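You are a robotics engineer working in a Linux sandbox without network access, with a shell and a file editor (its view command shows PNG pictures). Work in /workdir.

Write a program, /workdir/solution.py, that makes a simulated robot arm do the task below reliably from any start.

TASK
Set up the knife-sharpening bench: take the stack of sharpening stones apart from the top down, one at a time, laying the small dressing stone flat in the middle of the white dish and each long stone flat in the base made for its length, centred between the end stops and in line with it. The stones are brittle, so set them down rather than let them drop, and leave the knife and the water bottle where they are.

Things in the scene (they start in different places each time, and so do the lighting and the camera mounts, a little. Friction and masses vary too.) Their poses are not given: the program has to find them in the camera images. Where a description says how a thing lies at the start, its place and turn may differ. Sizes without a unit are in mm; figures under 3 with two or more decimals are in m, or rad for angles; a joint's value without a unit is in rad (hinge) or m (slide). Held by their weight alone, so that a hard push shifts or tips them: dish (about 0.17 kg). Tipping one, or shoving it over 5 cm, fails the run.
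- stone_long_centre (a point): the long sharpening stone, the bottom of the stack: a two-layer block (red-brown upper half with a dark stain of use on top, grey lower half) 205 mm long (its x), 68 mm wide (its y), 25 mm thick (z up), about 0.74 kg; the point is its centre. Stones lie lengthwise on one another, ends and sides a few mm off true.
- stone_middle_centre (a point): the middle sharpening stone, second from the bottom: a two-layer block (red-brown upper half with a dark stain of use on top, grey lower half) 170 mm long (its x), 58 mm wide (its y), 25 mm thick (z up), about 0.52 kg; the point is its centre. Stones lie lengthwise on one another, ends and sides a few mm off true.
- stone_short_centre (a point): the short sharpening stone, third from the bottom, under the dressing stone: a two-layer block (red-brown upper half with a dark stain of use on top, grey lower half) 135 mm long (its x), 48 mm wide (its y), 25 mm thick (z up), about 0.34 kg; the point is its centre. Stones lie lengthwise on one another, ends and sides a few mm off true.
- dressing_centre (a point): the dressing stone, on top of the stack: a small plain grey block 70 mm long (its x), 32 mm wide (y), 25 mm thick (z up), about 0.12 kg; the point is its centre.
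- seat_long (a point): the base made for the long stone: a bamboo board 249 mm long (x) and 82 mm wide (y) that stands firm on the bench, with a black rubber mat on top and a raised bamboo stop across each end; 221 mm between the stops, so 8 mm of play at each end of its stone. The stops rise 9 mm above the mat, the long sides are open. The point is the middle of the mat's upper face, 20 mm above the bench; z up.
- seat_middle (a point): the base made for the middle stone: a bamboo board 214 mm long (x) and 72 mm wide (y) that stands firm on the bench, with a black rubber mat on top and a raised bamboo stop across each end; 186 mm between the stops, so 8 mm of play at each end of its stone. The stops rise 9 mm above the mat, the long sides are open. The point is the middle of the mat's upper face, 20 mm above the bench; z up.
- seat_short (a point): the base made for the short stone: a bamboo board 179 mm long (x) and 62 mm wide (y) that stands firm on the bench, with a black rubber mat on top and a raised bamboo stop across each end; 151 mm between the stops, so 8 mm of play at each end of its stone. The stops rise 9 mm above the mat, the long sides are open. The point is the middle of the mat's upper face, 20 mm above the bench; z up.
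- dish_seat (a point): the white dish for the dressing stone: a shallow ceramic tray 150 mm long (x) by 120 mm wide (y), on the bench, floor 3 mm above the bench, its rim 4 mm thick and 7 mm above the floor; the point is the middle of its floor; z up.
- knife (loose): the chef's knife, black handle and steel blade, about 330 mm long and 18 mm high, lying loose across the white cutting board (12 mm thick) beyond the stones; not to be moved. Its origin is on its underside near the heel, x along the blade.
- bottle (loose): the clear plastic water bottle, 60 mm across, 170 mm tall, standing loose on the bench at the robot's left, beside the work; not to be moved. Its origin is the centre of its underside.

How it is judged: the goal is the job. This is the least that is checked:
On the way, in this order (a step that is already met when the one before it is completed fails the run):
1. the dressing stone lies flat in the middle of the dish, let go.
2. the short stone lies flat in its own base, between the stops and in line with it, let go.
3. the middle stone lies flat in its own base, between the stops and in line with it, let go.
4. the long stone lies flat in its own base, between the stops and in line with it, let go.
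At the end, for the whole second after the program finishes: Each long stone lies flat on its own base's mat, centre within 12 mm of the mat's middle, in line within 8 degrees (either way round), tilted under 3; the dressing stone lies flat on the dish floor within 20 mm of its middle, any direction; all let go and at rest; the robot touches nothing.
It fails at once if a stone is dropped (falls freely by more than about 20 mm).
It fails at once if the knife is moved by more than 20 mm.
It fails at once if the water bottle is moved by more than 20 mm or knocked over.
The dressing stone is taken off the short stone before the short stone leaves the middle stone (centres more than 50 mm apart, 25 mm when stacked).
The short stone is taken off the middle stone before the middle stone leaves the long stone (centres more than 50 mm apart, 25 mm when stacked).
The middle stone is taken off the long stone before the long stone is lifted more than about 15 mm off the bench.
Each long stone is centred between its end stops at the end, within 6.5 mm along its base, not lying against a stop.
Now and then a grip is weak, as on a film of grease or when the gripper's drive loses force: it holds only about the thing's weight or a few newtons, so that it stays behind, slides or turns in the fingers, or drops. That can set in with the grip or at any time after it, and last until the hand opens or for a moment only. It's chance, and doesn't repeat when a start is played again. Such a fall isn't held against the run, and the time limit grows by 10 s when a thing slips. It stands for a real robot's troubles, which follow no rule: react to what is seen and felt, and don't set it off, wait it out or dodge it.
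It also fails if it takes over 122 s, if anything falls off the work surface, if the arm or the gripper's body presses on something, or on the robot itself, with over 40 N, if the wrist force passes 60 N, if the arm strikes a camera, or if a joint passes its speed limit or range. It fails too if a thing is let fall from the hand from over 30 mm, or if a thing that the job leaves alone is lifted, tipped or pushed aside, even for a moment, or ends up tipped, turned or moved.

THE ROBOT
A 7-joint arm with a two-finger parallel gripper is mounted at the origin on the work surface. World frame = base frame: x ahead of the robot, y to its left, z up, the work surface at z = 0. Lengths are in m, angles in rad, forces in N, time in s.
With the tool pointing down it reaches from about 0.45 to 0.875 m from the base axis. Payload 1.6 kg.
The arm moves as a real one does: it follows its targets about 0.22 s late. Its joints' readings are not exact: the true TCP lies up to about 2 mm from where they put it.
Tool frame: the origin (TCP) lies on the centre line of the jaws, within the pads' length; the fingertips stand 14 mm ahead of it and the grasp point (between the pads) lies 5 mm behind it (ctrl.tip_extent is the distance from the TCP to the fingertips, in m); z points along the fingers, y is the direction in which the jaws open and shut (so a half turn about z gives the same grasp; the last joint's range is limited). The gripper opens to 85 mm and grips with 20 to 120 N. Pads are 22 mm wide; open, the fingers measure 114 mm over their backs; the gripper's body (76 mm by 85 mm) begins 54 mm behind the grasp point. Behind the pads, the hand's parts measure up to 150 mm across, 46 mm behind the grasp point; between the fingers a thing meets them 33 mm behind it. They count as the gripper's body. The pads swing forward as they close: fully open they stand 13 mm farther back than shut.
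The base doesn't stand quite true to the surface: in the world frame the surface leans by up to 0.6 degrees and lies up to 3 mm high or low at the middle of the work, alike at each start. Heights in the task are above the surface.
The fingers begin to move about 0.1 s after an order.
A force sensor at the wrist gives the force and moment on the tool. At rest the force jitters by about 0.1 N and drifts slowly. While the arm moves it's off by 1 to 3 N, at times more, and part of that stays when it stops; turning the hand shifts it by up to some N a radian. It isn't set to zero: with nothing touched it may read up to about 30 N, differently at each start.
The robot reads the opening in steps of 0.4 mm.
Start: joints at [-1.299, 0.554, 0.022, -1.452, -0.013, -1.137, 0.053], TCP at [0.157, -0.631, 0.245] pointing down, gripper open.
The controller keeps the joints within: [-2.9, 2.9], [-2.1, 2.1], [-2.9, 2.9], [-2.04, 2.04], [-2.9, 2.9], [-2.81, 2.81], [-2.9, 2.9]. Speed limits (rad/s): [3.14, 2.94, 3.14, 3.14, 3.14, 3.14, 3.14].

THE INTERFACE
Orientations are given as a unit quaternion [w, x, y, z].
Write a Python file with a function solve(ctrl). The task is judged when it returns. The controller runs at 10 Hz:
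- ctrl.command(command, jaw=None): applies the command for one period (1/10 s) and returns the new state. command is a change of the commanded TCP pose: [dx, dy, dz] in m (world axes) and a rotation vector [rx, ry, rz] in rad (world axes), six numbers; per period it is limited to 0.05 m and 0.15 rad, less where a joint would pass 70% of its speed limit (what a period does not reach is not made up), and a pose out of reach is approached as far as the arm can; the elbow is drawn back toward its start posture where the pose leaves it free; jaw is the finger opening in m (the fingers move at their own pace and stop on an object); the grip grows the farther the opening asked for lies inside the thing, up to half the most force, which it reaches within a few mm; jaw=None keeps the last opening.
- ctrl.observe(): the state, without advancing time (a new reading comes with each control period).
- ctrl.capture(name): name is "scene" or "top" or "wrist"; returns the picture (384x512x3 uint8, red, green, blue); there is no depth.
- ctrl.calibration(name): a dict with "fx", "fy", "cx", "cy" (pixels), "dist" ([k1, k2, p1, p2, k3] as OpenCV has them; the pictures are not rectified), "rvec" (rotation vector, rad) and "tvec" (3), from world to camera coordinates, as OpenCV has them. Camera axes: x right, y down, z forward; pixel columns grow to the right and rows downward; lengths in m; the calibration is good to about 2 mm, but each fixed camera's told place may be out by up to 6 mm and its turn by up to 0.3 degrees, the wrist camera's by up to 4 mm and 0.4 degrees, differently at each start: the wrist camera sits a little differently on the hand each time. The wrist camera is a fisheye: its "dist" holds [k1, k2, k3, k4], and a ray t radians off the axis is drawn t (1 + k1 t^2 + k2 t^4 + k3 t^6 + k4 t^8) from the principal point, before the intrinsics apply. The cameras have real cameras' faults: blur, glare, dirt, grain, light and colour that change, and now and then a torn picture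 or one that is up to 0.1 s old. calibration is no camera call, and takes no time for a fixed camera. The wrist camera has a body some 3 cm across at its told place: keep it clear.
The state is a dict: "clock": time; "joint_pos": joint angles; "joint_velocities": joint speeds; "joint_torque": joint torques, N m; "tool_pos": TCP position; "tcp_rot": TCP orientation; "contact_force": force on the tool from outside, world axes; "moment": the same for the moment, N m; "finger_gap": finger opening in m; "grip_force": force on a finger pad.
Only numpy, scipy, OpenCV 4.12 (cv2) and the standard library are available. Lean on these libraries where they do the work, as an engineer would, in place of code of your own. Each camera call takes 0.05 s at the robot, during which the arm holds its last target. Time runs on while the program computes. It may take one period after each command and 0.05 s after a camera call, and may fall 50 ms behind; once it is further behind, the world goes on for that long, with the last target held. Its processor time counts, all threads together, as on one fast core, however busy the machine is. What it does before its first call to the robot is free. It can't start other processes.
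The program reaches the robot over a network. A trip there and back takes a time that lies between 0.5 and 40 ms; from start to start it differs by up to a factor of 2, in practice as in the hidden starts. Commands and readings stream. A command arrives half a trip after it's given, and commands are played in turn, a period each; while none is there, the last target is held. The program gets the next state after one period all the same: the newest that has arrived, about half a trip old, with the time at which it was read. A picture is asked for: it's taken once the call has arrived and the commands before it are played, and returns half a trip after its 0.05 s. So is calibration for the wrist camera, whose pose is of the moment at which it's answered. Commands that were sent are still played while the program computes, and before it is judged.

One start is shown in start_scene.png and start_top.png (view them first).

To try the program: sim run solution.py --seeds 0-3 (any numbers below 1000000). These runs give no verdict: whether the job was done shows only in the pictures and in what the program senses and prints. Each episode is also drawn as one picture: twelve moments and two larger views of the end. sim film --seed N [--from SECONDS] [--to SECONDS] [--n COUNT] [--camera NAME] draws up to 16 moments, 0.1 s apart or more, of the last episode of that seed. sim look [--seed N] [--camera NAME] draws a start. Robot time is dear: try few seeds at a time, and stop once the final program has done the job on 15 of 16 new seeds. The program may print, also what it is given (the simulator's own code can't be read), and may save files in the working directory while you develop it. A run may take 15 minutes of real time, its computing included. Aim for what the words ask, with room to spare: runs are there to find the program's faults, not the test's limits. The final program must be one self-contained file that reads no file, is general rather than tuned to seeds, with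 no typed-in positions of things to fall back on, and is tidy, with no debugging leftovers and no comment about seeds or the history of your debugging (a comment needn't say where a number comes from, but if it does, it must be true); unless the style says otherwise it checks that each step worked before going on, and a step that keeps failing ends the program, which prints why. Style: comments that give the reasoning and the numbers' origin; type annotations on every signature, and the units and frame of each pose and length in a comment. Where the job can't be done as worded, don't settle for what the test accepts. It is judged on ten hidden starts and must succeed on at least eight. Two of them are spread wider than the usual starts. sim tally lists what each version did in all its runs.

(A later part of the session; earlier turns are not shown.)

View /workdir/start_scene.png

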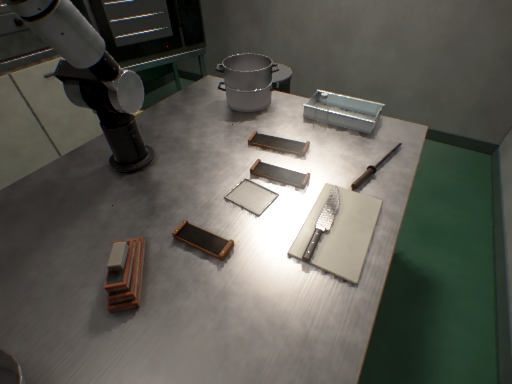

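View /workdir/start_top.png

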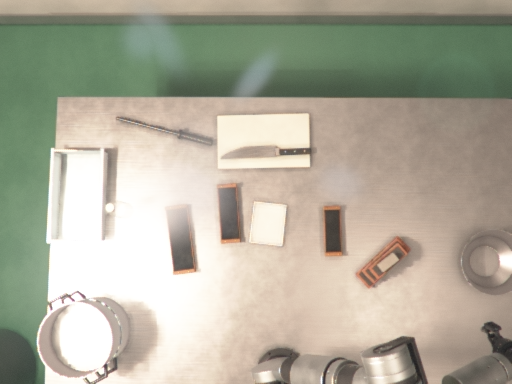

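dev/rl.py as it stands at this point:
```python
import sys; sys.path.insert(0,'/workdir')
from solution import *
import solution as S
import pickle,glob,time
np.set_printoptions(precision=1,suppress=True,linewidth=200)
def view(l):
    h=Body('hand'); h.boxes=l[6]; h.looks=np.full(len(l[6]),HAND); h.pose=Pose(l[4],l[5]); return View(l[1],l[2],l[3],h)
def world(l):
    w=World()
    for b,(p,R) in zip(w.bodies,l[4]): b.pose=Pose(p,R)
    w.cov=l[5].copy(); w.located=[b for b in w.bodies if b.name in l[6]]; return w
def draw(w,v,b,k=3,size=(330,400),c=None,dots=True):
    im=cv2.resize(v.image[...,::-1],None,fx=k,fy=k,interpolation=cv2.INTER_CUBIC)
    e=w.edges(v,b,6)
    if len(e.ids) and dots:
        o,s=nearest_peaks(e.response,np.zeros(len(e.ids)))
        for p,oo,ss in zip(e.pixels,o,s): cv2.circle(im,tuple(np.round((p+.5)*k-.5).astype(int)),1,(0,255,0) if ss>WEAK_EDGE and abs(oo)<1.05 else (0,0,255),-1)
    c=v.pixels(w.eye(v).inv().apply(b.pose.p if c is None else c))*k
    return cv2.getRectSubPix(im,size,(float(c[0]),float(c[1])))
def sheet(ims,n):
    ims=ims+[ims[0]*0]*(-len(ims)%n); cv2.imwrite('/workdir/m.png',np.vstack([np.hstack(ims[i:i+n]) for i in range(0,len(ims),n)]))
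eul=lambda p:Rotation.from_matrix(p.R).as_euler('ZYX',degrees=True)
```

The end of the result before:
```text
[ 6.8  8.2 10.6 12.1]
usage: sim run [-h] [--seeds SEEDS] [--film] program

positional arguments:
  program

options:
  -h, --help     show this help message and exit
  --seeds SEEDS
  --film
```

```bash
cd /workdir && md5sum solution.py && sim run solution.py --seeds 200-203
```

```text
2d04073f0b906b5ad06e0e3e6b3eecaa  solution.py
seed 200: ran (70.58 s, 3.42 s of it while the program computed)
  peaks (forces smoothed over 0.04 s; joint_speed as a share of its limit): {'wrist_N': 24.29, 'joint_speed': 0.44}
  printed:
    The dressing stone is seated, off centre by 0.0 mm along and 1.0 mm across.
    The short stone is seated, off centre by 0.2 mm along and -0.6 mm across.
    The middle stone is seated, off centre by 0.9 mm along and -0.9 mm across.
    The long stone is seated, off centre by -0.2 mm along and -1.0 mm across.
seed 201: ran (70.32 s, 3.07 s of it while the program computed)
  peaks (forces smoothed over 0.04 s; joint_speed as a share of its limit): {'wrist_N': 21.61, 'joint_speed': 0.45}
  printed:
    The dressing stone is seated, off centre by 0.5 mm along and 0.3 mm across.
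    The short stone is seated, off centre by 0.6 mm along and 0.1 mm across.
    The middle stone is seated, off centre by 0.4 mm along and -1.3 mm across.
    The long stone is seated, off centre by -0.2 mm along and -1.5 mm across.
seed 202: ran (72.07 s, 2.84 s of it while the program computed)
  peaks (forces smoothed over 0.04 s; joint_speed as a share of its limit): {'wrist_N': 19.94, 'joint_speed': 0.49}
  printed:
    The dressing stone is seated, off centre by 1.3 mm along and -1.8 mm across.
    The short stone is seated, off centre by 0.4 mm along and -1.0 mm across.
    The middle stone is seated, off centre by 0.6 mm along and -1.4 mm across.
    The long stone is seated, off centre by -0.2 mm along and 0.4 mm across.
seed 203: ran (76.78 s, 2.46 s of it while the program computed)
  peaks (forces smoothed over 0.04 s; joint_speed as a share of its limit): {'wrist_N': 20.8, 'joint_speed': 0.64}
  printed:
    dressing stone: the grip came to only 14.9 N
    The dressing stone is seated, off centre by 1.4 mm along and 0.3 mm across.
    The short stone is seated, off centre by -0.5 mm along and -0.4 mm across.
    The middle stone is seated, off centre by -0.5 mm along and -0.5 mm across.
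    The long stone is seated, off centre by -0.8 mm along and -1.3 mm across.
seed 200 drawn, picture: /workdir/pics/film_39_200.png
seed 201 drawn, picture: /workdir/pics/film_39_201.png
seed 202 drawn, picture: /workdir/pics/film_39_202.png
seed 203 drawn, picture: /workdir/pics/film_39_203.png
4 run
```

View /workdir/pics/film_39_200.png

View /workdir/pics/film_39_203.png

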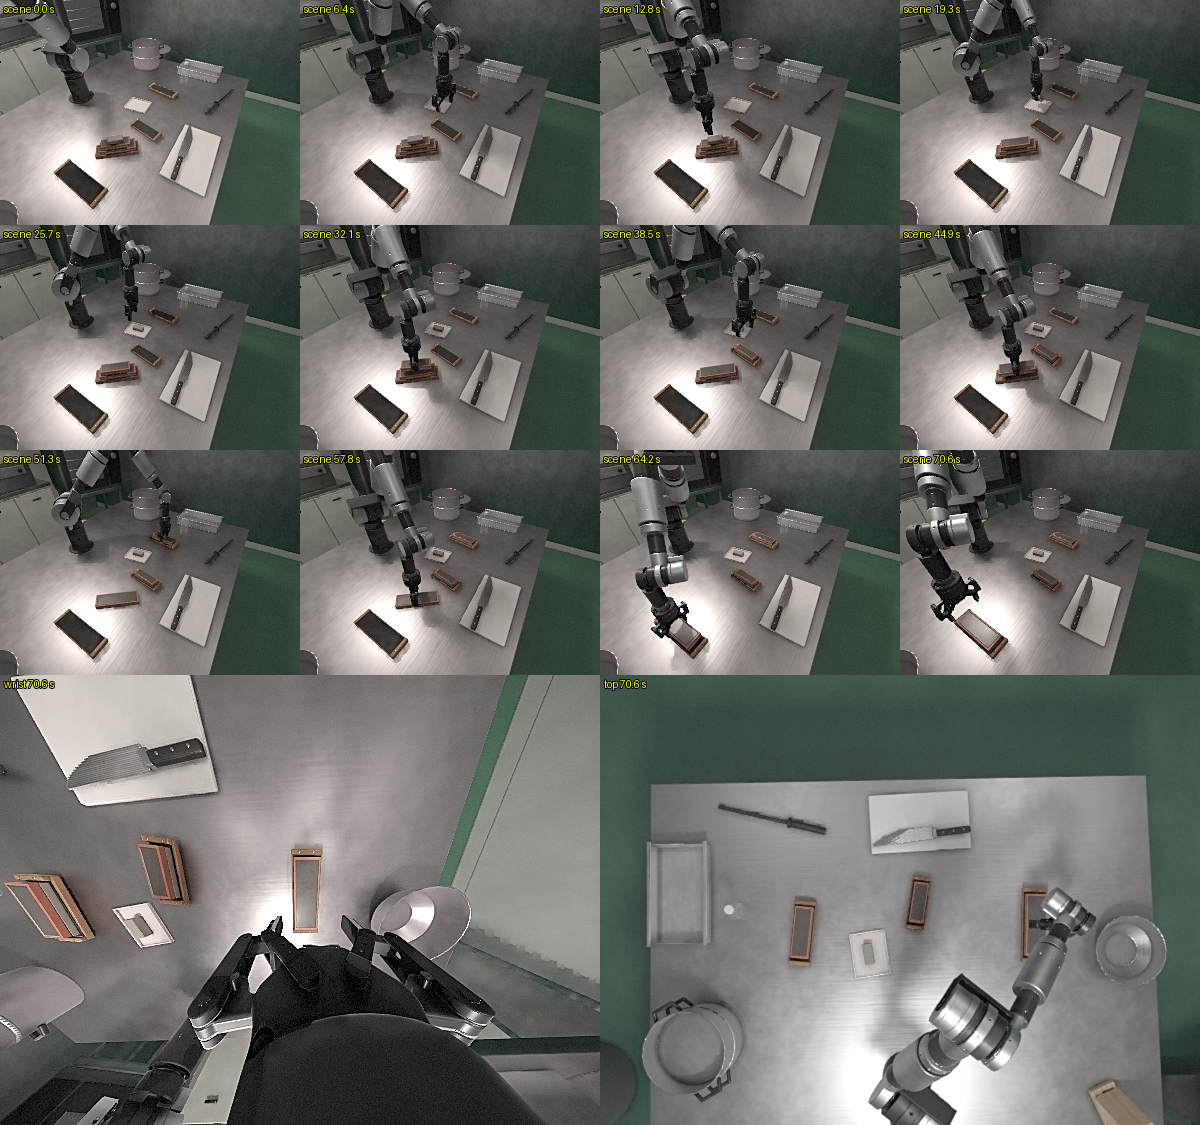

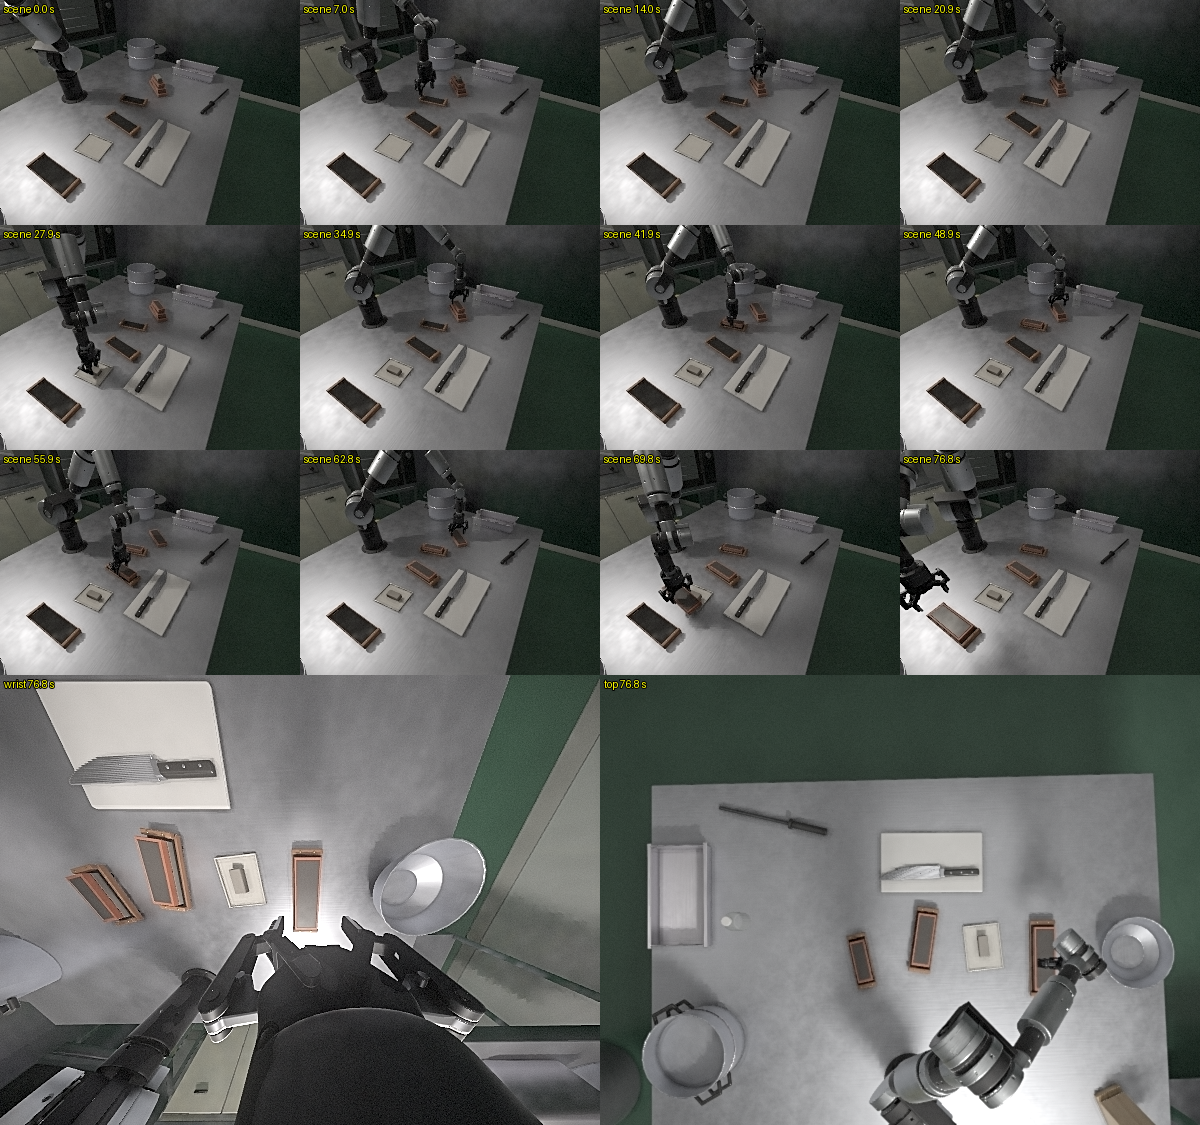

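```bash
cd /workdir && sim run solution.py --seeds 204-207 | grep -v drawn; cat > dev/ends.py <<'P'
import sys,glob,cv2,numpy as np
rows=[]
for s in sys.argv[1:]:
    f=sorted(glob.glob(f'/workdir/pics/film_*_{s}.png'),key=lambda x:int(x.split('_')[1]))[-1]; im=cv2.imread(f)
    a=np.vstack([im[:225,:300],im[450:675,900:]])[25:425]
    r=np.hstack([cv2.resize(a,(225,300)),im[700:1000,:500],im[775:1075,630:1180]]); cv2.putText(r,s,(230,22),0,.8,(0,255,255),2); rows.append(r)
cv2.imwrite('/workdir/m.png',np.vstack(rows))
P
python dev/ends.py 201 202 204 205 206 207
```

View /workdir/m.png

```text
seed 204: ran (71.28 s, 3.38 s of it while the program computed)
  peaks (forces smoothed over 0.04 s; joint_speed as a share of its limit): {'wrist_N': 23.45, 'joint_speed': 0.32}
  printed:
    The dressing stone is seated, off centre by 0.6 mm along and 1.2 mm across.
    The short stone is seated, off centre by 0.2 mm along and -0.7 mm across.
    The middle stone is seated, off centre by 0.7 mm along and -0.7 mm across.
    The long stone is seated, off centre by -0.9 mm along and 0.8 mm across.
seed 205: ran (70.38 s, 2.97 s of it while the program computed)
  peaks (forces smoothed over 0.04 s; joint_speed as a share of its limit): {'wrist_N': 16.37, 'joint_speed': 0.33}
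  printed:
    The dressing stone is seated, off centre by -2.2 mm along and 0.6 mm across.
    The short stone is seated, off centre by 0.0 mm along and -1.0 mm across.
    The middle stone is seated, off centre by -0.5 mm along and -1.0 mm across.
    The long stone is seated, off centre by -0.6 mm along and -0.5 mm across.
seed 206: ran (81.44 s, 3.2 s of it while the program computed)
  peaks (forces smoothed over 0.04 s; joint_speed as a share of its limit): {'wrist_N': 18.46, 'joint_speed': 0.39}
  printed:
    dressing stone: the grip came to only 10.3 N
    The dressing stone is seated, off centre by -0.3 mm along and -0.2 mm across.
    The short stone is seated, off centre by -1.1 mm along and -0.8 mm across.
    The middle stone is seated, off centre by -0.4 mm along and -1.6 mm across.
    The long stone is seated, off centre by 0.0 mm along and -1.7 mm across.
seed 207: ran (72.58 s, 3.6 s of it while the program computed)
  peaks (forces smoothed over 0.04 s; joint_speed as a share of its limit): {'wrist_N': 22.07, 'joint_speed': 0.32}
  printed:
    The dressing stone is seated, off centre by -0.8 mm along and 1.2 mm across.
    The short stone is seated, off centre by 0.9 mm along and 1.4 mm across.
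    The middle stone is seated, off centre by -0.1 mm along and 1.0 mm across.
    The long stone is seated, off centre by -0.9 mm along and 1.0 mm across.
4 run
```

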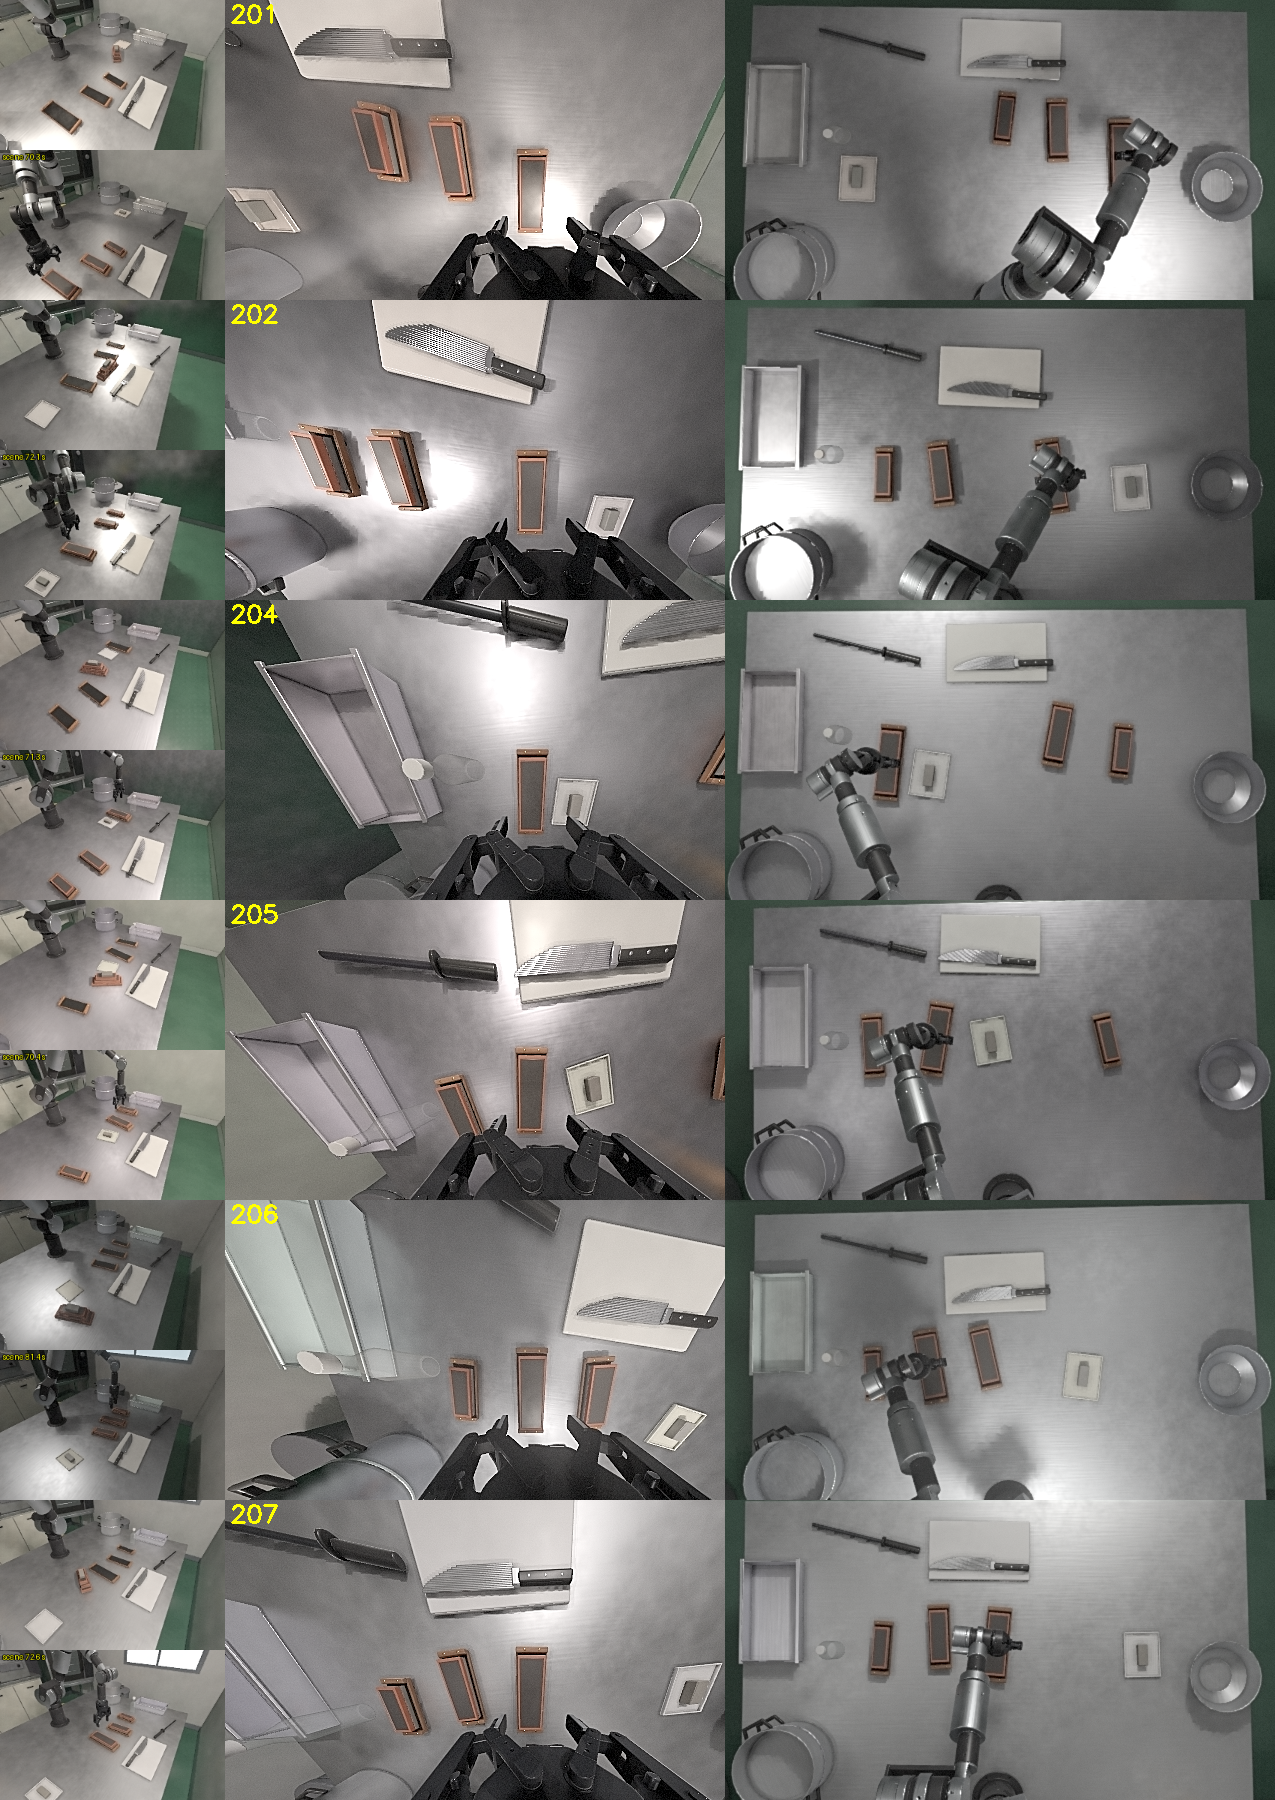

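```bash
cd /workdir && sim run solution.py --seeds 208-211 | grep -v drawn; python dev/ends.py 208 209 210 211
```

View /workdir/m.png

```text
seed 208: ran (81.01 s, 4.12 s of it while the program computed)
  peaks (forces smoothed over 0.04 s; joint_speed as a share of its limit): {'wrist_N': 20.47, 'joint_speed': 0.58}
  printed:
    The dressing stone is seated, off centre by -0.4 mm along and -0.5 mm across.
    The short stone is seated, off centre by -0.4 mm along and -0.7 mm across.
    The middle stone is seated, off centre by 0.8 mm along and -1.0 mm across.
    The long stone is seated, off centre by -0.6 mm along and -0.4 mm across.
seed 209: ran (76.51 s, 2.85 s of it while the program computed)
  peaks (forces smoothed over 0.04 s; joint_speed as a share of its limit): {'wrist_N': 12.91, 'joint_speed': 0.26}
  printed:
    The dressing stone is seated, off centre by 2.6 mm along and 1.4 mm across.
    The short stone is seated, off centre by 0.5 mm along and 1.2 mm across.
    The middle stone is seated, off centre by -0.1 mm along and 1.1 mm across.
    The long stone is seated, off centre by -0.5 mm along and 1.2 mm across.
seed 210: ran (77.41 s, 2.34 s of it while the program computed)
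  peaks (forces smoothed over 0.04 s; joint_speed as a share of its limit): {'wrist_N': 11.99, 'joint_speed': 0.23}
  printed:
    The dressing stone is seated, off centre by 0.2 mm along and 2.0 mm across.
    The short stone is seated, off centre by 0.4 mm along and 1.7 mm across.
    The middle stone is seated, off centre by 2.2 mm along and 0.8 mm across.
    The long stone is seated, off centre by -0.6 mm along and 1.1 mm across.
seed 211: ran (69.94 s, 2.7 s of it while the program computed)
  peaks (forces smoothed over 0.04 s; joint_speed as a share of its limit): {'wrist_N': 17.82, 'joint_speed': 0.28}
  printed:
    The dressing stone is seated, off centre by 2.4 mm along and -0.2 mm across.
    The short stone is seated, off centre by -0.3 mm along and -0.3 mm across.
    The middle stone is seated, off centre by -1.1 mm along and -1.1 mm across.
    The long stone is seated, off centre by -1.0 mm along and -0.0 mm across.
4 run
```

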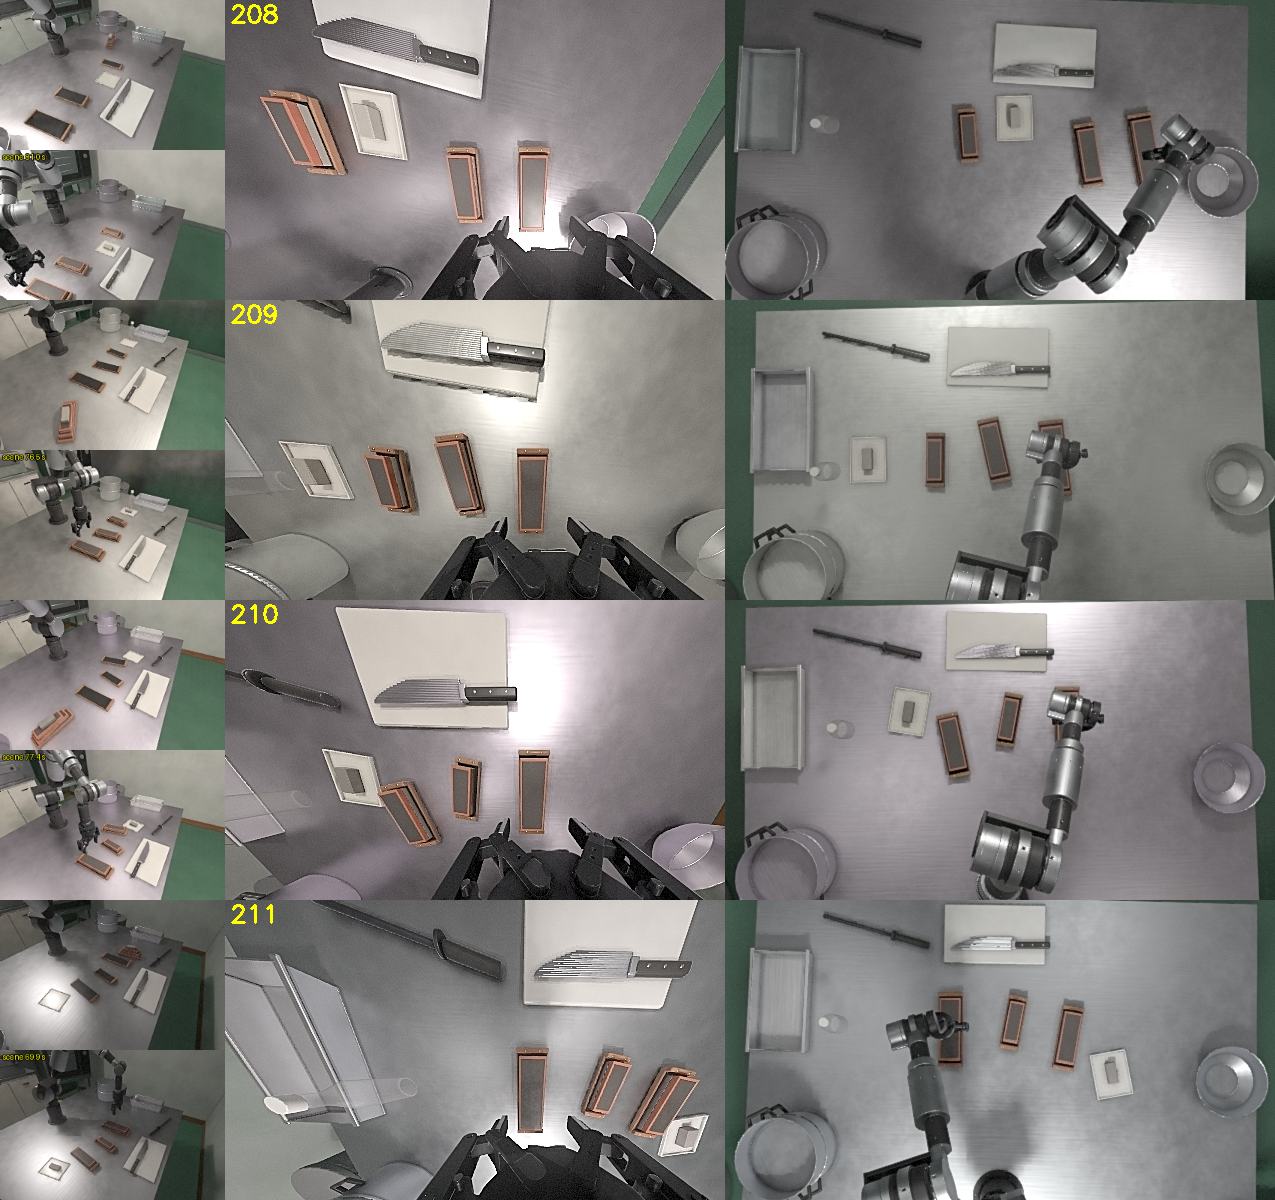

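```bash
cd /workdir && sim run solution.py --seeds 212-215 | grep -v drawn; python dev/ends.py 212 213 214 215; sim tally | tail -3; md5sum solution.py
```

View /workdir/m.png

```text
seed 212: ran (70.35 s, 2.54 s of it while the program computed)
  peaks (forces smoothed over 0.04 s; joint_speed as a share of its limit): {'wrist_N': 20.2, 'joint_speed': 0.46}
  printed:
    The dressing stone is seated, off centre by 0.3 mm along and 0.9 mm across.
    The short stone is seated, off centre by -0.1 mm along and 0.6 mm across.
    The middle stone is seated, off centre by 0.2 mm along and -0.7 mm across.
    The long stone is seated, off centre by -0.7 mm along and -1.1 mm across.
seed 213: ran (73.21 s, 2.25 s of it while the program computed)
  peaks (forces smoothed over 0.04 s; joint_speed as a share of its limit): {'wrist_N': 17.48, 'joint_speed': 0.39}
  printed:
    The dressing stone is seated, off centre by 2.4 mm along and 0.3 mm across.
    The short stone is seated, off centre by -0.0 mm along and -0.4 mm across.
    The middle stone is seated, off centre by 1.8 mm along and -1.0 mm across.
    The long stone is seated, off centre by -0.1 mm along and -0.1 mm across.
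seed 214: ran (73.41 s, 2.65 s of it while the program computed)
  peaks (forces smoothed over 0.04 s; joint_speed as a share of its limit): {'wrist_N': 23.37, 'joint_speed': 0.54}
  printed:
    The dressing stone is seated, off centre by 0.8 mm along and -0.1 mm across.
    The short stone is seated, off centre by 0.2 mm along and 0.1 mm across.
    The middle stone is seated, off centre by -0.4 mm along and -1.0 mm across.
    The long stone is seated, off centre by -0.5 mm along and -2.0 mm across.
seed 215: ran (73.59 s, 2.27 s of it while the program computed)
  peaks (forces smoothed over 0.04 s; joint_speed as a share of its limit): {'wrist_N': 23.31, 'joint_speed': 0.28}
  printed:
    The dressing stone is seated, off centre by 1.4 mm along and 1.0 mm across.
    The short stone is seated, off centre by -0.2 mm along and -0.1 mm across.
    The middle stone is seated, off centre by 0.0 mm along and 1.4 mm across.
    The long stone is seated, off centre by -0.3 mm along and 1.7 mm across.
4 run
version 11, dev/rec_inj.py: 1 runs, on seeds 102; peak wrist force 15 N, highest fall 82 mm, largest shift of a thing to be left alone 0 mm
version 12, dev/rec_inj.py: 1 runs, on seeds 108; peak wrist force 16 N, highest fall 0 mm, largest shift of a thing to be left alone 0 mm
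version 13, solution.py as it stands: 16 runs, on seeds 200-215; peak wrist force 24 N, highest fall 0 mm, largest shift of a thing to be left alone 0 mm
2d04073f0b906b5ad06e0e3e6b3eecaa  solution.py
```

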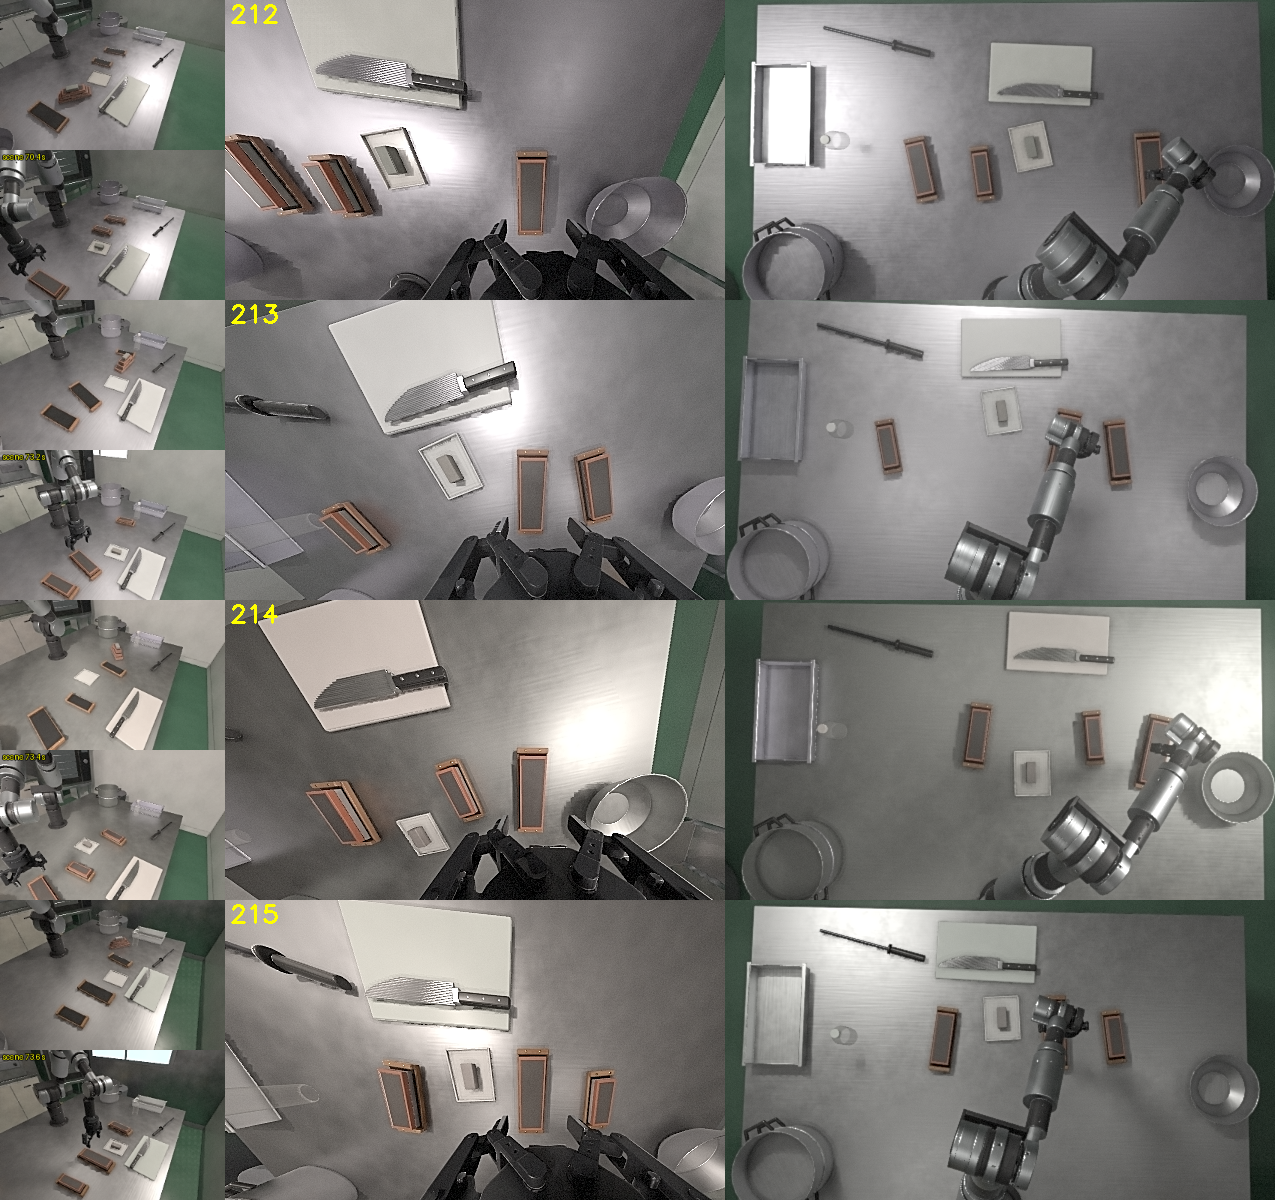

